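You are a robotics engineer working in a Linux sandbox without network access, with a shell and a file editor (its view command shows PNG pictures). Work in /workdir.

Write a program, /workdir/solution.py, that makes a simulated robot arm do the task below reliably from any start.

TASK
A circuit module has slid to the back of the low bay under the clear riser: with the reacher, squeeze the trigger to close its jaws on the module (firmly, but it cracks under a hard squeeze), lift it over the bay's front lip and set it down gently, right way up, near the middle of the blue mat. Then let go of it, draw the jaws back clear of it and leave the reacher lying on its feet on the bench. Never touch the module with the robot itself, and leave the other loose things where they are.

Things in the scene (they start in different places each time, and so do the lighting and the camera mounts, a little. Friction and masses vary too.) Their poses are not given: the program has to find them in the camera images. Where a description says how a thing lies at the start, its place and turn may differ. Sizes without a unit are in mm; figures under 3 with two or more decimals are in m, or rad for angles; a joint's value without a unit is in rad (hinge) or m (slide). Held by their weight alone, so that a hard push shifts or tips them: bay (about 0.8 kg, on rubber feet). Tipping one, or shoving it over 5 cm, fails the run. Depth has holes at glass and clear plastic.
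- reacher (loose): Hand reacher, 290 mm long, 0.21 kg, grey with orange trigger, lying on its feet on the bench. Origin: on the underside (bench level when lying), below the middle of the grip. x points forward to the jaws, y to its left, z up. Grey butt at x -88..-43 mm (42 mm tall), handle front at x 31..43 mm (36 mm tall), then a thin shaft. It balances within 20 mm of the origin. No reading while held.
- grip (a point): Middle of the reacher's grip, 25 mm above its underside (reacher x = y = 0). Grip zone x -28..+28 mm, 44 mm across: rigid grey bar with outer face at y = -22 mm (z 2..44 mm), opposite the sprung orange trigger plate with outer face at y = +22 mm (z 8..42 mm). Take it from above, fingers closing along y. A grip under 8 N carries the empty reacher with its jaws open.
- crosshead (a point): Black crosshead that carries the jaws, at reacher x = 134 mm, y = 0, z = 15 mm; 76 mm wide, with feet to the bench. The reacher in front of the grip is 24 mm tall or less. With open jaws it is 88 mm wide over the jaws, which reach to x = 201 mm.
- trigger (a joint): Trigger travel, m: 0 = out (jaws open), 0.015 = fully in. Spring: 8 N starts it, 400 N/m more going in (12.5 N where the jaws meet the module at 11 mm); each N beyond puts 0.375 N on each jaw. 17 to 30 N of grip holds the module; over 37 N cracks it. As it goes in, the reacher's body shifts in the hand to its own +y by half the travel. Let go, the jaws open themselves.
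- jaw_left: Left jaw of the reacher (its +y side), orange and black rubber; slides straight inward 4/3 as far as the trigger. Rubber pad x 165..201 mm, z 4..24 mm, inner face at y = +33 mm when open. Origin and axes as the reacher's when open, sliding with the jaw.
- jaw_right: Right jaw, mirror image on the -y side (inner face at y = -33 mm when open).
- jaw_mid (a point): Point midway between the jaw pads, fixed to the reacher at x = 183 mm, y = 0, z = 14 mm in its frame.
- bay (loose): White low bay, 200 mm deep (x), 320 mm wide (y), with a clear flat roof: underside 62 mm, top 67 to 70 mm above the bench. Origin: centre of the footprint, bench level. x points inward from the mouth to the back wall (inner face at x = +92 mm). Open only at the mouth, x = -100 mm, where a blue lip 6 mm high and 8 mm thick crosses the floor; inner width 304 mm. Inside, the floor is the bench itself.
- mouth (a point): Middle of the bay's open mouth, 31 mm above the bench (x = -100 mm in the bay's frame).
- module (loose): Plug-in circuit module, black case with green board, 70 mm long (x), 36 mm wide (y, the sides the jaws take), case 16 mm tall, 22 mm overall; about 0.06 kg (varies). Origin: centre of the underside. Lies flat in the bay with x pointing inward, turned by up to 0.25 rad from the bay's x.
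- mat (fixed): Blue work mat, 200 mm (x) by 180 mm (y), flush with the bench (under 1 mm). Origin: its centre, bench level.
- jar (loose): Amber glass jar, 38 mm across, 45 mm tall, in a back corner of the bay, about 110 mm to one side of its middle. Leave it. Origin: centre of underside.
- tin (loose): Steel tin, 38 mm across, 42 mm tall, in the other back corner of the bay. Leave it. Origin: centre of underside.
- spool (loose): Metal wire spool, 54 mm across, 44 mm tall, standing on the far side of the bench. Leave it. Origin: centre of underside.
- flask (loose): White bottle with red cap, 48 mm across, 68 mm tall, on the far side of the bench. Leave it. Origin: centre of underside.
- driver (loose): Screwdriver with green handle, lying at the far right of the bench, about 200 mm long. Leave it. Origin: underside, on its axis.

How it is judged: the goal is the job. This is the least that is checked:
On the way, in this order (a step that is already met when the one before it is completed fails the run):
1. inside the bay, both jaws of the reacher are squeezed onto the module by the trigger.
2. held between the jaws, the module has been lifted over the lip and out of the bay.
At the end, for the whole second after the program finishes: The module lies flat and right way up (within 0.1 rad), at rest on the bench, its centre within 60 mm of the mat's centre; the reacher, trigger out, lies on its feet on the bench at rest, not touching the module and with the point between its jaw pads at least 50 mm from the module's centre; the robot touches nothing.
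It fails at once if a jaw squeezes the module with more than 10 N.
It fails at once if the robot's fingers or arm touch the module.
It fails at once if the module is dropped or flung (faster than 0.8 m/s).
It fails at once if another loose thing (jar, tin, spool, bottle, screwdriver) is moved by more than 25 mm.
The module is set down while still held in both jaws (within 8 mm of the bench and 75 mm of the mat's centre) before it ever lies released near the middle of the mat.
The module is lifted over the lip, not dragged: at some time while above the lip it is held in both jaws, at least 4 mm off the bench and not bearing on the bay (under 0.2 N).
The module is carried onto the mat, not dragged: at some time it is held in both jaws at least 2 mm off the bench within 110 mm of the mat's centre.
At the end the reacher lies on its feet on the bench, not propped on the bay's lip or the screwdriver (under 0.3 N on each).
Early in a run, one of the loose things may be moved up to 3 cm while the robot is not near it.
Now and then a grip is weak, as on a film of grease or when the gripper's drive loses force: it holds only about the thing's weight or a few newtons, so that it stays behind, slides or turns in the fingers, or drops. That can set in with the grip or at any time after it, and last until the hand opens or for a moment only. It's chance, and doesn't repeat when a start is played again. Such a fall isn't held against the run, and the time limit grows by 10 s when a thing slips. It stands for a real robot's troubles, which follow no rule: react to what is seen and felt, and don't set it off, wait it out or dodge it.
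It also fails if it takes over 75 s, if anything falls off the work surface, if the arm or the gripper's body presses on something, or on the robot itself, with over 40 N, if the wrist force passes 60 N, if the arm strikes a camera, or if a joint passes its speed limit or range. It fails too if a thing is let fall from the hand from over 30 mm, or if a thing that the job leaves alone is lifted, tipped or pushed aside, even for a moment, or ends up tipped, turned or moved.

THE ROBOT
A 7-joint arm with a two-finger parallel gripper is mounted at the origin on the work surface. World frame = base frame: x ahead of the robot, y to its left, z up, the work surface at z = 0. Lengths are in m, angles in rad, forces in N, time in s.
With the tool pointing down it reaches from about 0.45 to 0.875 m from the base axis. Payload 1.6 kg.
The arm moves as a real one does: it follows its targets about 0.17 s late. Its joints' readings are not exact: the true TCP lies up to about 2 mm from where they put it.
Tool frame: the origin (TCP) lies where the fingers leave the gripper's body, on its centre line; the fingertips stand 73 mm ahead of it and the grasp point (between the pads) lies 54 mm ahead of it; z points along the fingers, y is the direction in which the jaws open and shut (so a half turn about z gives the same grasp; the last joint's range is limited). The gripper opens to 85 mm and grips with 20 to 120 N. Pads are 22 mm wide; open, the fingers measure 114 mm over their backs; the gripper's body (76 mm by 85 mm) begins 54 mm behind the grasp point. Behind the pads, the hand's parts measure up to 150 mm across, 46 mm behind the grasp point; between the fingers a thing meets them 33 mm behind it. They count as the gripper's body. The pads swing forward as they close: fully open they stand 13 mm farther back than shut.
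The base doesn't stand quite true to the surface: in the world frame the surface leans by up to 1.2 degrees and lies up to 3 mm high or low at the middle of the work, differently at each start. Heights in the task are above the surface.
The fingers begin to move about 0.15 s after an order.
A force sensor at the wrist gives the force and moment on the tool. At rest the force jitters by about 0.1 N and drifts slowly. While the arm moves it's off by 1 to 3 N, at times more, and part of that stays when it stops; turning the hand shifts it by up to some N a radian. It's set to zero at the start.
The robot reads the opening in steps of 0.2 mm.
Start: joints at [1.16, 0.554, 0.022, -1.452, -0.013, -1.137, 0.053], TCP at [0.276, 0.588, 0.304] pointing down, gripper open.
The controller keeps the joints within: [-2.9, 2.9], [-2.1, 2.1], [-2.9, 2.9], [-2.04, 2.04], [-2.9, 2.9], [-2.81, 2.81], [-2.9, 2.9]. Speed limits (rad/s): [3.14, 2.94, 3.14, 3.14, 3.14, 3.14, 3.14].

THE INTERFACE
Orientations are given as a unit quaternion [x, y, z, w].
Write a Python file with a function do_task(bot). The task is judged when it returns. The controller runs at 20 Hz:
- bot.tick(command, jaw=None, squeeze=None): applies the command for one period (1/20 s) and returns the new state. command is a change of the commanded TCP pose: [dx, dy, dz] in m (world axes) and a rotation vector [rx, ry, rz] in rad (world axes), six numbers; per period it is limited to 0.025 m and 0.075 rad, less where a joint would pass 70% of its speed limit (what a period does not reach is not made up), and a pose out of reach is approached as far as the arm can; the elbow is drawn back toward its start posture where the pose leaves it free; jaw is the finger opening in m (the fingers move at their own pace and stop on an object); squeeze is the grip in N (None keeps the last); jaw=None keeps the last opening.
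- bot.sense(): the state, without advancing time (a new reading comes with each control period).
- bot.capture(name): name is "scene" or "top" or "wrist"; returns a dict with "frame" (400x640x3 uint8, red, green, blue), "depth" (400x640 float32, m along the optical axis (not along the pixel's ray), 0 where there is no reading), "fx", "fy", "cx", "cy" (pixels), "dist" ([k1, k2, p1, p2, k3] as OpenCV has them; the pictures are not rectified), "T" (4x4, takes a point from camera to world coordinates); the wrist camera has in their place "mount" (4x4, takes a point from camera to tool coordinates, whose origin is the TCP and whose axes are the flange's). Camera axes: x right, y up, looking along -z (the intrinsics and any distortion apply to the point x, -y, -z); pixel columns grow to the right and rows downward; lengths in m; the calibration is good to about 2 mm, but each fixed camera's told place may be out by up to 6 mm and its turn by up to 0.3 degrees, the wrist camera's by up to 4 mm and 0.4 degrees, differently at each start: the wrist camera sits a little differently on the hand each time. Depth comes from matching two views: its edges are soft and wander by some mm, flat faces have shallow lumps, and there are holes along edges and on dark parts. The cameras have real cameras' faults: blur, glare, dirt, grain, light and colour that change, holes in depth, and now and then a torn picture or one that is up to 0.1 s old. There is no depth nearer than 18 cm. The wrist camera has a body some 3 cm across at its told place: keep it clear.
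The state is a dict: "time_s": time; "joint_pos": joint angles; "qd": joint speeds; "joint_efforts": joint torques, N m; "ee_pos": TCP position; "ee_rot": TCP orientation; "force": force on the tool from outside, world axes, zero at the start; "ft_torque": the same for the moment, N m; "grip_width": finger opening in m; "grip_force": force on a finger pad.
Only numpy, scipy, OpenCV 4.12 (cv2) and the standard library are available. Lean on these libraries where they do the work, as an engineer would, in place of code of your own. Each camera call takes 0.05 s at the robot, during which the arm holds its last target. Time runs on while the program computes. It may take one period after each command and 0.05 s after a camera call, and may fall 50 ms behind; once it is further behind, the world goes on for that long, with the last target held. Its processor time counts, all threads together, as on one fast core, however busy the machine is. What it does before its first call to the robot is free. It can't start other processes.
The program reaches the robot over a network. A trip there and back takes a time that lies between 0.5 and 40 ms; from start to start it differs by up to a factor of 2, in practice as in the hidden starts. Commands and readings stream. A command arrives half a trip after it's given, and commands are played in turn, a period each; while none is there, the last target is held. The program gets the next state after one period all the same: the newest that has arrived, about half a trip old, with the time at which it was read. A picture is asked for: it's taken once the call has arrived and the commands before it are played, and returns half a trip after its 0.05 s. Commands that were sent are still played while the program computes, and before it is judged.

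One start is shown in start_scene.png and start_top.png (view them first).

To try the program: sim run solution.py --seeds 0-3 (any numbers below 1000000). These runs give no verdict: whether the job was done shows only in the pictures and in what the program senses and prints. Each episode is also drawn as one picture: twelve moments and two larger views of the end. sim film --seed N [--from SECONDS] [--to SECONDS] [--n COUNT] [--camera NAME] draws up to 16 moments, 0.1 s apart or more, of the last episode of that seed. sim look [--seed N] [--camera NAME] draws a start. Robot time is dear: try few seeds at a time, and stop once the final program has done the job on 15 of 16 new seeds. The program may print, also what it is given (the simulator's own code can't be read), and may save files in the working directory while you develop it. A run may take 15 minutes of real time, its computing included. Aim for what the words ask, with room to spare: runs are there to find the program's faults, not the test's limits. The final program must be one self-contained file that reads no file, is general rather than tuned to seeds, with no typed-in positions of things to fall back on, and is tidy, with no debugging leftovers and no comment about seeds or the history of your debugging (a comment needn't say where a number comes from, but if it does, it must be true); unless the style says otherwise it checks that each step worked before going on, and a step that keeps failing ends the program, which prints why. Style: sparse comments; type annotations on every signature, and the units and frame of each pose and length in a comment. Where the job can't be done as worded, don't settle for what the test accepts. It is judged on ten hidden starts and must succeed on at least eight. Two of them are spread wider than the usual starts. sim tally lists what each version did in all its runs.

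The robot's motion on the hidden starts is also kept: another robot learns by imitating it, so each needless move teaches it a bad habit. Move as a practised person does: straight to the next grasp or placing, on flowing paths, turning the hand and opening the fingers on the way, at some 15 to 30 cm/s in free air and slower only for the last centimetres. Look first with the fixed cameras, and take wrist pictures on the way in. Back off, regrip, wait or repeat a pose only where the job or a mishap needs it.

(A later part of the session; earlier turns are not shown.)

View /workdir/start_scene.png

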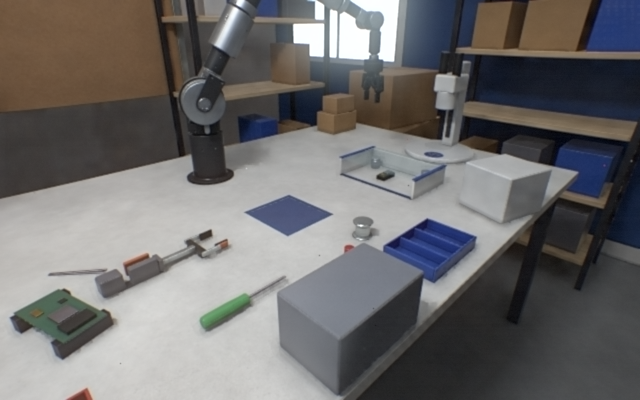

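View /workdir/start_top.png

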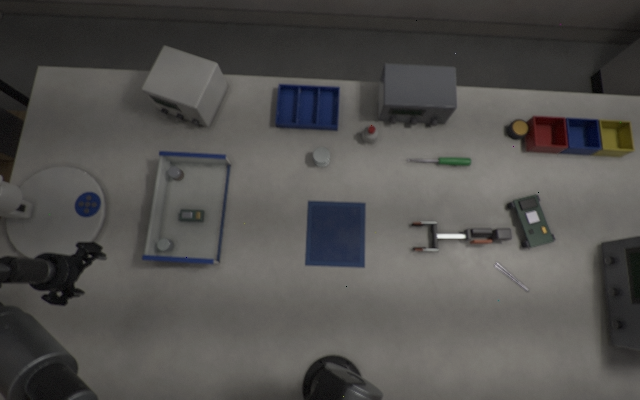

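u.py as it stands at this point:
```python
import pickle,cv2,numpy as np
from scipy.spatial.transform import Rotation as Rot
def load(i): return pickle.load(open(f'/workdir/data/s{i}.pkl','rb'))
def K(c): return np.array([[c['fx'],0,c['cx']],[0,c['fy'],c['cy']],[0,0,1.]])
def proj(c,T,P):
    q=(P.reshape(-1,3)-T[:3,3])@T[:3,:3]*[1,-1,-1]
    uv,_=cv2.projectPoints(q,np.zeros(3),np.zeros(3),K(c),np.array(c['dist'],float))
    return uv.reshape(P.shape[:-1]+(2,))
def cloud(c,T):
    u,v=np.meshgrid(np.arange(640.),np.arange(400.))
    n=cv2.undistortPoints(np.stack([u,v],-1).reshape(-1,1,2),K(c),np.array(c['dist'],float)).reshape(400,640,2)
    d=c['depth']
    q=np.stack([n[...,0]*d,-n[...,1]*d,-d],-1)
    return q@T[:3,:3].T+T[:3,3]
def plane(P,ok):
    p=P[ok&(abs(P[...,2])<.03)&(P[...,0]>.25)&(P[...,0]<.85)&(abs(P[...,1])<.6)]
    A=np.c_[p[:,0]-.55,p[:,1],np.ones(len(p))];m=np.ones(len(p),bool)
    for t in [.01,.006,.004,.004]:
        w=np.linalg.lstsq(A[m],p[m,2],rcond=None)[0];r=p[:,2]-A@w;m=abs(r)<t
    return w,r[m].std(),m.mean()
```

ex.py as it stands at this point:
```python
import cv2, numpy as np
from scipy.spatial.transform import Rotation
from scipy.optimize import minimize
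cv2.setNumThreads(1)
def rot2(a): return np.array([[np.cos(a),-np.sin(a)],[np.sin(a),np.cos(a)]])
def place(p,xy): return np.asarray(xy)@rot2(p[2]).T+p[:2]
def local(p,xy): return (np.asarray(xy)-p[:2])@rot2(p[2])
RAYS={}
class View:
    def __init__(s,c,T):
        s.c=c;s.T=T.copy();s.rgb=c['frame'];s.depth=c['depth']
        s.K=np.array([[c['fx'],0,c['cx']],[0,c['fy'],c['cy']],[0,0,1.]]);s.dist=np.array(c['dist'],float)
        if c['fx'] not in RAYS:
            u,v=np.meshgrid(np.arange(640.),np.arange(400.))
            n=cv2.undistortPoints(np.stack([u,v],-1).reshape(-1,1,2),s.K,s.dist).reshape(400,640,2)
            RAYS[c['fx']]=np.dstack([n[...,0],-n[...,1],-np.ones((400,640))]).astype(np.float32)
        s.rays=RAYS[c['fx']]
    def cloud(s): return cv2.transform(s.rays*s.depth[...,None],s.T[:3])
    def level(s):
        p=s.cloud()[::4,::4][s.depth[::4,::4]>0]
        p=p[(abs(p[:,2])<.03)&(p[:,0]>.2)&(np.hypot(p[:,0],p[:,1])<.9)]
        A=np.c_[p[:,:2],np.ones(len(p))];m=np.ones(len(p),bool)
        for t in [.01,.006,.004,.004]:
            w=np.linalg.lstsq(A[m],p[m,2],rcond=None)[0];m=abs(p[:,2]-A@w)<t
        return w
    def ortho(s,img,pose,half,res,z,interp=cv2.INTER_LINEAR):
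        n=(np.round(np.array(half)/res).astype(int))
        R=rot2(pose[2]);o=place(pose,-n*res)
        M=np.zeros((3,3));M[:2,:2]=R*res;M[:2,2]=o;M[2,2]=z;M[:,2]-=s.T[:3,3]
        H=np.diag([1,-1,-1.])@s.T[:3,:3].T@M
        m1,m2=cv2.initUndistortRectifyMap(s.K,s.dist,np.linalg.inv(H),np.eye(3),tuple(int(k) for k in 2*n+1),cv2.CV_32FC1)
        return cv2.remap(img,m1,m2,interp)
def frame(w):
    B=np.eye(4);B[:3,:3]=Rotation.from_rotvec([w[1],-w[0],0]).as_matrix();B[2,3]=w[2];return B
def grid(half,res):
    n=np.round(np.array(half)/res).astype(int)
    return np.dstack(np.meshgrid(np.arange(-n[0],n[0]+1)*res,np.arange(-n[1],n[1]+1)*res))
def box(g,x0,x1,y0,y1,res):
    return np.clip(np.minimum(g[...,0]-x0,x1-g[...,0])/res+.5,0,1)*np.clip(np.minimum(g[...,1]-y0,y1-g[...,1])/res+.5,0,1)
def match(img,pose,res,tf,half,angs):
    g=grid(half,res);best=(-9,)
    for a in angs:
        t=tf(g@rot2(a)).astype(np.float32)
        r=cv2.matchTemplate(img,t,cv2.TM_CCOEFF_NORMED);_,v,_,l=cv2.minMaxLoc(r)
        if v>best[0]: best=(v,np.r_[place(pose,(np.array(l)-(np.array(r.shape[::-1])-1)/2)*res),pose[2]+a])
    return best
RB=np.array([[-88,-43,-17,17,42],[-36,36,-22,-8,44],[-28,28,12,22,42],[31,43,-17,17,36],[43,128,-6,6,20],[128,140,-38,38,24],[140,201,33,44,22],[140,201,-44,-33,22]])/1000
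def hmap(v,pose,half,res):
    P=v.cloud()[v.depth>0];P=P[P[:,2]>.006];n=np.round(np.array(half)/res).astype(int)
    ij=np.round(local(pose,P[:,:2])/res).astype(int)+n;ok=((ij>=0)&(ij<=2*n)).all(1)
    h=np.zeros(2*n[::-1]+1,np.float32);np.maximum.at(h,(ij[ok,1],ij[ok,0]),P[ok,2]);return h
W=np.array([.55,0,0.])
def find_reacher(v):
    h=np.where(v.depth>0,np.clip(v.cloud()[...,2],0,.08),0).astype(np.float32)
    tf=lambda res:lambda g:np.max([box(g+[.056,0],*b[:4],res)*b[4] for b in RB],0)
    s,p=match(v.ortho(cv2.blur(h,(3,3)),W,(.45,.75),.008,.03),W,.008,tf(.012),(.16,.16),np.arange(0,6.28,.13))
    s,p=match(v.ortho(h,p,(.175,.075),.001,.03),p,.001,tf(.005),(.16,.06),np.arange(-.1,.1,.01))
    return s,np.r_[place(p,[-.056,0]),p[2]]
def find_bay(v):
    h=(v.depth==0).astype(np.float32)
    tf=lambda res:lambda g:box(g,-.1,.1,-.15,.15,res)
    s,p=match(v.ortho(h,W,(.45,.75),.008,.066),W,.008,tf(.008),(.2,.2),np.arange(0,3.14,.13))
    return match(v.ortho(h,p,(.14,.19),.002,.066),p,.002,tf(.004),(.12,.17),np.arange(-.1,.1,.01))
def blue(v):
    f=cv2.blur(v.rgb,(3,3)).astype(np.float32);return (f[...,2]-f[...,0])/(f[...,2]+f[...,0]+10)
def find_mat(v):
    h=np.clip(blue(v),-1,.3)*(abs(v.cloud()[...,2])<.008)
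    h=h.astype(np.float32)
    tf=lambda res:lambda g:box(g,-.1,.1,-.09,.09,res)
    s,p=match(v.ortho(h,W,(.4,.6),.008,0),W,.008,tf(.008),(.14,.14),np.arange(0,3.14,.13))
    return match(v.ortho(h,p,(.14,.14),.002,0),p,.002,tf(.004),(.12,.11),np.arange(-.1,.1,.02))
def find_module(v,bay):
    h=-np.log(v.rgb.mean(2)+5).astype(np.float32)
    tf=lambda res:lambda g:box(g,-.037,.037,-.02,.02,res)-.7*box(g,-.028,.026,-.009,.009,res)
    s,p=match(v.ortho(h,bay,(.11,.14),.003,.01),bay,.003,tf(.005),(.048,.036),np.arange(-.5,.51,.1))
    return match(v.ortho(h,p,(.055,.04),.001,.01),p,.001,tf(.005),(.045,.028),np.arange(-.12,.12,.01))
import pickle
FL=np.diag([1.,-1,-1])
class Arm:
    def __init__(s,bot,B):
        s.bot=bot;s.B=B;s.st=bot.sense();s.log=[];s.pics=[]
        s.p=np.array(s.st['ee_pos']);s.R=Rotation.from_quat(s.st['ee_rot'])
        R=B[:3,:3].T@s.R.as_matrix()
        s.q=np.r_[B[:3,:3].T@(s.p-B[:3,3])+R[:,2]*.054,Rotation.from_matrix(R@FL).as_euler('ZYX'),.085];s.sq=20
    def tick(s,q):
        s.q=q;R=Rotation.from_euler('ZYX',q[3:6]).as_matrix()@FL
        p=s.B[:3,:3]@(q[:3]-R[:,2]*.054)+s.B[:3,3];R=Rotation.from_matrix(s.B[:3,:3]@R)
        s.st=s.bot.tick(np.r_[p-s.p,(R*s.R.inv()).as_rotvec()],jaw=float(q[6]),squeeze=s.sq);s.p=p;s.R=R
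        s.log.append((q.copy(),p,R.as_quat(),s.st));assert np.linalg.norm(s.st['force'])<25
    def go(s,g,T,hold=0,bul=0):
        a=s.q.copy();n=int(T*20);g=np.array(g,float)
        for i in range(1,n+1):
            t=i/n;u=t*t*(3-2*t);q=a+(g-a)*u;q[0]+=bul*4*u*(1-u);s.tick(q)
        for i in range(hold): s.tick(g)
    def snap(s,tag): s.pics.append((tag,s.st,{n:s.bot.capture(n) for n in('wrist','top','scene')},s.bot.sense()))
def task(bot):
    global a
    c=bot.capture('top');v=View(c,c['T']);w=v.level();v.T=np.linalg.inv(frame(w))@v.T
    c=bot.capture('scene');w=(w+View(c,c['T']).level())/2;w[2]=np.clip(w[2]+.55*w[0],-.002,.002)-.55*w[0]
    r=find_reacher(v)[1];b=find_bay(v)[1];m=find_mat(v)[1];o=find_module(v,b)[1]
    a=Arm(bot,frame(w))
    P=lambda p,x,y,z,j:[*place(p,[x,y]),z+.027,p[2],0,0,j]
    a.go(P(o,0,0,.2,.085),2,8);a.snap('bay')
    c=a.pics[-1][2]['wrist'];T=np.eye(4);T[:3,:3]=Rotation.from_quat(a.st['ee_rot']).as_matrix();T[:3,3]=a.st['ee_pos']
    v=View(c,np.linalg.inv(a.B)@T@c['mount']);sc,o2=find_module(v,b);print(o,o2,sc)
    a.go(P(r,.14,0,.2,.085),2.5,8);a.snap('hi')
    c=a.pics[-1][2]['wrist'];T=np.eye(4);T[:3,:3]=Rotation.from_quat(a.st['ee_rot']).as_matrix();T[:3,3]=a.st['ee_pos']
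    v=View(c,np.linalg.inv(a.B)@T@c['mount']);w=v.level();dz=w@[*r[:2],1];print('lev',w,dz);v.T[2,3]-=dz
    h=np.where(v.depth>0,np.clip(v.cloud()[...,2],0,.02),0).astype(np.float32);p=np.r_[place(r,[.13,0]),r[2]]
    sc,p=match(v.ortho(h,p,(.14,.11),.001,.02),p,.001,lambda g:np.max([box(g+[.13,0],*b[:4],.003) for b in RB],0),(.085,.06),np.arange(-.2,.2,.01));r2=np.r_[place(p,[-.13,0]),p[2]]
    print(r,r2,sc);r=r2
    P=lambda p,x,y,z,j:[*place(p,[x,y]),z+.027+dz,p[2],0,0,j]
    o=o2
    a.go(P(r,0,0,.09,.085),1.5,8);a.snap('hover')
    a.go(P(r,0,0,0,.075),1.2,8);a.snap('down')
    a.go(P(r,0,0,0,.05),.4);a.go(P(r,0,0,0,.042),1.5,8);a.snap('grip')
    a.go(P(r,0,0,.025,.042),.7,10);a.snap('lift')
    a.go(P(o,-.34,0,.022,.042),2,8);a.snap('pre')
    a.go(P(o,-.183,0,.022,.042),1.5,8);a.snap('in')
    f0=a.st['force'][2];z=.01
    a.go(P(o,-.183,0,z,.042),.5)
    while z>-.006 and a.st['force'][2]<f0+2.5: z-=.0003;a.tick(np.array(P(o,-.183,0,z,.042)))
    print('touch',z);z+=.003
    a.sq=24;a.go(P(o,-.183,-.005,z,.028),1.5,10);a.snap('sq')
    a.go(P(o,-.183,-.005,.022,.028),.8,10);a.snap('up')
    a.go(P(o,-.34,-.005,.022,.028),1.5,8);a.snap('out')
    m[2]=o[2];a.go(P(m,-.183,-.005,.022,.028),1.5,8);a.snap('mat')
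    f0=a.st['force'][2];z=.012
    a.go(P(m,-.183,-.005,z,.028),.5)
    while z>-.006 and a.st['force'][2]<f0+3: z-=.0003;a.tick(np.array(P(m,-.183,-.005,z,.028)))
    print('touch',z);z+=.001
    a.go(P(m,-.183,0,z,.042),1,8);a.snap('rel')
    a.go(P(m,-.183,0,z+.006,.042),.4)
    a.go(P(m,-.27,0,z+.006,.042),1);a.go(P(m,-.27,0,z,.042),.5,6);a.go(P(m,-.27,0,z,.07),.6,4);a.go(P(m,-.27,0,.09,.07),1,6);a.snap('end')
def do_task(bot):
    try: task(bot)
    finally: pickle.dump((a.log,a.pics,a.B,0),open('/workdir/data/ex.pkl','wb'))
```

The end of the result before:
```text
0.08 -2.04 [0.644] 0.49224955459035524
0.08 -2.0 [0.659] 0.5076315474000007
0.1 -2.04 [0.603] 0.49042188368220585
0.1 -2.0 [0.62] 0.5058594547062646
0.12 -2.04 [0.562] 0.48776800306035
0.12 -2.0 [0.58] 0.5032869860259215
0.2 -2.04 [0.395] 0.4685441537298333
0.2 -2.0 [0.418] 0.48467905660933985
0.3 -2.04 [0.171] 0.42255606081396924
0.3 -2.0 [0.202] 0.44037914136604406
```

```bash
cd /workdir; python3 - <<'E'
s=open('ex.py').read()
s=s[:s.index("def task(bot)")]+"""
def do_task(bot):
    a=Arm(bot,np.eye(4))
    P=lambda r,az,z=.13:[r*np.cos(az),r*np.sin(az),z,1.4,0,0,.042]
    try:
        a.go(P(.54,.05),3,0)
        a.go(P(.52,.05,.05),1,4)
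        a.go(P(.46,.05,.05),.8,8)
        a.go(P(.42,.05,.05),.8,8)
        a.go(P(.38,.05,.05),1,8)
        a.go(P(.52,.05,.05),1.3,20)
    finally: pickle.dump(a.log,open('/workdir/data/reach.pkl','wb'))
"""
open('ex2.py','w').write(s)
E
sim run ex2.py --seeds 0; cat > v3.py <<'E'
from u import *
np.set_printoptions(precision=2,suppress=True,linewidth=200)
for q,p,R,s in pickle.load(open('data/reach.pkl','rb'))[78::3]:
    print('%.2f %.3f %.3f'%(s['time_s'],np.hypot(*p[:2]),np.hypot(*s['ee_pos'][:2])),np.round((s['ee_pos']-p)*1e3,1),np.round((Rot.from_quat(s['ee_rot'])*Rot.from_quat(R).inv()).as_rotvec()*1e3),s['joint_pos'],round(abs(s['qd']).max(),2),np.round(s['force'],1))
E
python3 v3.py
```

```text
seed 0: ran (11.62 s)
  peaks (forces smoothed over 0.04 s; joint_speed as a share of its limit): {'wrist_N': 0.49, 'joint_speed': 0.6}
seed 0 drawn, picture: /workdir/pics/film_20_0.png
1 run
3.93 0.520 0.523 [ 2.9  0.1 11.8] [1. 1. 0.] [ 0.15  0.62 -0.07 -1.93  0.07 -0.59 -1.36] 0.2 [-1.9  0.6 -0.8]
4.08 0.520 0.521 [ 0.6 -0.   3.1] [1. 1. 0.] [ 0.15  0.64 -0.07 -1.94  0.07 -0.57 -1.36] 0.09 [-1.4 -0.1 -0.3]
4.23 0.519 0.520 [ 0.9 -0.   1. ] [ 1. -0. -0.] [ 0.15  0.64 -0.07 -1.94  0.07 -0.56 -1.36] 0.02 [-1.1  0.1 -0.1]
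4.38 0.511 0.520 [8.9 0.4 0.5] [ 1. -1. -0.] [ 0.15  0.64 -0.07 -1.94  0.08 -0.56 -1.37] 0.05 [-1.3  0.3 -0.1]
4.53 0.496 0.512 [16.8  0.7 -0.6] [ 2.  1. -1.] [ 0.15  0.63 -0.07 -1.96  0.08 -0.55 -1.37] 0.17 [-0.8  0.7 -0.5]
4.68 0.479 0.499 [20.1  0.6  0.1] [ 1.  0. -1.] [ 0.17  0.62 -0.08 -1.99  0.1  -0.53 -1.39] 0.22 [-1.5 -0.9  0.4]
4.83 0.466 0.483 [17.7  0.9  0.8] [ 3. -0.  0.] [ 0.2   0.61 -0.13 -2.02  0.16 -0.52 -1.44] 0.58 [-1.2  0.1 -0.4]
4.98 0.460 0.469 [9.5 0.2 1.8] [ 2. -2. -1.] [ 0.27  0.62 -0.21 -2.03  0.26 -0.51 -1.53] 0.65 [-1.1  0.1  0.2]
5.13 0.460 0.462 [ 2.2 -0.3  1.5] [-0. -3. -1.] [ 0.31  0.63 -0.27 -2.03  0.32 -0.51 -1.59] 0.23 [-2.  -0.2 -0.5]
5.28 0.460 0.461 [0.6 0.4 1. ] [ 1. -2.  1.] [ 0.32  0.63 -0.28 -2.04  0.34 -0.51 -1.61] 0.05 [-1.2  0.  -0.1]
5.43 0.460 0.460 [ 0.6 -0.   0.7] [ 1. -1. -0.] [ 0.32  0.63 -0.28 -2.04  0.35 -0.52 -1.61] 0.01 [-1.3  0.2 -0.1]
5.58 0.454 0.459 [5.7 0.1 0.6] [ 2. -1.  0.] [ 0.32  0.64 -0.29 -2.04  0.35 -0.52 -1.62] 0.15 [-1.2  0.1  0.1]
5.73 0.444 0.455 [11.5  0.4  0.7] [ 2. -1. -0.] [ 0.35  0.64 -0.33 -2.04  0.4  -0.52 -1.67] 0.51 [-0.5 -0.2  0.7]
5.88 0.433 0.446 [13.8  0.4  0.7] [ 2. -0. -1.] [ 0.41  0.67 -0.41 -2.04  0.5  -0.54 -1.76] 0.79 [-1.  -0.3  0.5]
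6.03 0.424 0.435 [11.8  0.2  0.5] [ 2.  1. -1.] [ 0.48  0.7  -0.51 -2.04  0.63 -0.57 -1.88] 0.87 [-1.1  0.3  0.1]
6.18 0.420 0.426 [ 6.  -0.2  0.2] [ 0.  2. -2.] [ 0.55  0.74 -0.61 -2.04  0.75 -0.6  -1.99] 0.67 [-1.5  0.1  0.4]
6.33 0.420 0.421 [ 1.2 -0.6 -0.1] [-2.  2. -1.] [ 0.58  0.77 -0.67 -2.04  0.82 -0.63 -2.05] 0.23 [-1.5  0.   0.1]
6.48 0.420 0.420 [0.4 0.2 0.2] [0. 0. 1.] [ 0.59  0.77 -0.68 -2.04  0.83 -0.63 -2.06] 0.04 [-1.4  0.3  0.1]
6.63 0.420 0.420 [ 0.6 -0.   0.5] [ 1. -1. -0.] [ 0.59  0.77 -0.68 -2.04  0.84 -0.63 -2.07] 0.01 [-1.4  0.3  0.1]
6.78 0.416 0.420 [4.2 0.3 0.9] [ 3. -1.  0.] [ 0.59  0.77 -0.69 -2.04  0.84 -0.64 -2.07] 0.14 [-1.4  0.3 -0. ]
6.93 0.409 0.417 [8.3 0.6 1.2] [ 4. -2. -0.] [ 0.62  0.79 -0.73 -2.04  0.89 -0.66 -2.11] 0.47 [-1.1  0.4  0.4]
7.08 0.400 0.410 [10.2  0.7  1. ] [ 5.  1. -1.] [ 0.67  0.84 -0.82 -2.04  0.98 -0.72 -2.2 ] 0.81 [-1.   0.3  0.1]
7.23 0.391 0.401 [9.5 0.8 0.9] [ 9.  5. -5.] [ 0.73  0.94 -0.96 -2.04  1.13 -0.84 -2.32] 1.21 [-1.   0.9 -0.2]
7.38 0.384 0.391 [ 6.6 -0.7  0.9] [ 14.  13. -17.] [ 0.8   1.15 -1.18 -2.04  1.32 -1.07 -2.47] 1.89 [-1.5  0.3  0.3]
7.53 0.380 0.387 [ 6.5 -4.9 -1.6] [-11.  17. -16.] [ 0.83  1.37 -1.38 -2.04  1.45 -1.31 -2.56] 1.02 [-1.1  0.3 -0.2]
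7.68 0.380 0.387 [ 6.7 -3.2 -2.2] [-12.  17.  -7.] [ 0.83  1.44 -1.44 -2.04  1.5  -1.39 -2.59] 0.26 [-1.7  0.2 -0.1]
7.83 0.380 0.388 [ 7.9 -0.6  0.5] [-1. 10. -4.] [ 0.83  1.45 -1.45 -2.04  1.5  -1.41 -2.59] 0.05 [-1.3  0.4  0.2]
7.98 0.380 0.388 [8.3 0.2 1.4] [ 3.  8. -3.] [ 0.83  1.45 -1.45 -2.04  1.51 -1.42 -2.59] 0.01 [-1.3  0.  -0.2]
8.13 0.385 0.388 [3.2 0.  1.6] [ 3.  7. -3.] [ 0.83  1.45 -1.45 -2.04  1.51 -1.42 -2.59] 0.01 [-1.1  0.1 -0.2]
8.28 0.399 0.392 [-7.2 -0.6  1.4] [ 3.  7. -5.] [ 0.83  1.45 -1.45 -2.03  1.51 -1.42 -2.59] 0.14 [-1.6  0.2 -0.2]
8.43 0.419 0.404 [-14.7  -1.2   1.1] [ 2.  7. -4.] [ 0.82  1.45 -1.45 -2.    1.51 -1.42 -2.57] 0.25 [-2.2 -0.4  0. ]
8.58 0.442 0.422 [-19.8  -1.8   0.9] [ 1.  8. -4.] [ 0.81  1.46 -1.46 -1.96  1.5  -1.43 -2.53] 0.34 [-1.5  0.3 -0.7]
8.73 0.466 0.444 [-21.8  -2.    0.9] [ 1.  8. -4.] [ 0.79  1.46 -1.46 -1.9   1.5  -1.43 -2.49] 0.38 [-0.6  0.4  0.4]
8.88 0.488 0.468 [-20.7  -2.5   1.3] [-1.  9. -5.] [ 0.77  1.46 -1.45 -1.84  1.49 -1.43 -2.45] 0.39 [-1.6  0.3 -0.4]
9.03 0.506 0.490 [-16.5  -2.7   0.3] [-3. 11. -5.] [ 0.76  1.44 -1.43 -1.79  1.47 -1.41 -2.41] 0.36 [-1.3 -0.6  1.2]
9.18 0.518 0.509 [-8.8 -2.5  0.3] [-2. 11. -5.] [ 0.74  1.41 -1.38 -1.74  1.43 -1.37 -2.36] 0.34 [-1.1 -0.1  0.1]
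9.33 0.520 0.522 [ 1.9 -1.8  0.7] [-1. 10. -5.] [ 0.73  1.36 -1.33 -1.71  1.38 -1.31 -2.32] 0.36 [-0.7  0.2 -0.3]
9.48 0.520 0.527 [ 6.9 -1.6  0.8] [-1. 10. -6.] [ 0.72  1.32 -1.28 -1.7   1.33 -1.26 -2.29] 0.35 [-1.2  0.  -0. ]
9.63 0.520 0.528 [ 8.2 -1.3  1. ] [-1.  9. -6.] [ 0.71  1.27 -1.23 -1.7   1.29 -1.21 -2.27] 0.34 [-1.2  0.  -0.1]
9.78 0.520 0.529 [ 8.9 -1.   1.2] [-0.  9. -4.] [ 0.71  1.23 -1.18 -1.7   1.25 -1.16 -2.25] 0.32 [-1.4 -0.2 -0.2]
9.93 0.520 0.529 [ 8.9 -1.1  1.2] [-0.  9. -5.] [ 0.7   1.19 -1.13 -1.7   1.2  -1.12 -2.23] 0.31 [-1.6 -0.  -0.1]
10.08 0.520 0.529 [ 8.9 -1.2  1.2] [-0.  9. -5.] [ 0.69  1.15 -1.08 -1.7   1.16 -1.08 -2.2 ] 0.3 [-1.4  0.1 -0. ]
10.23 0.520 0.528 [ 8.5 -1.1  0.9] [-0.  9. -5.] [ 0.67  1.12 -1.04 -1.71  1.12 -1.04 -2.18] 0.3 [-1.6 -0.  -0. ]
```

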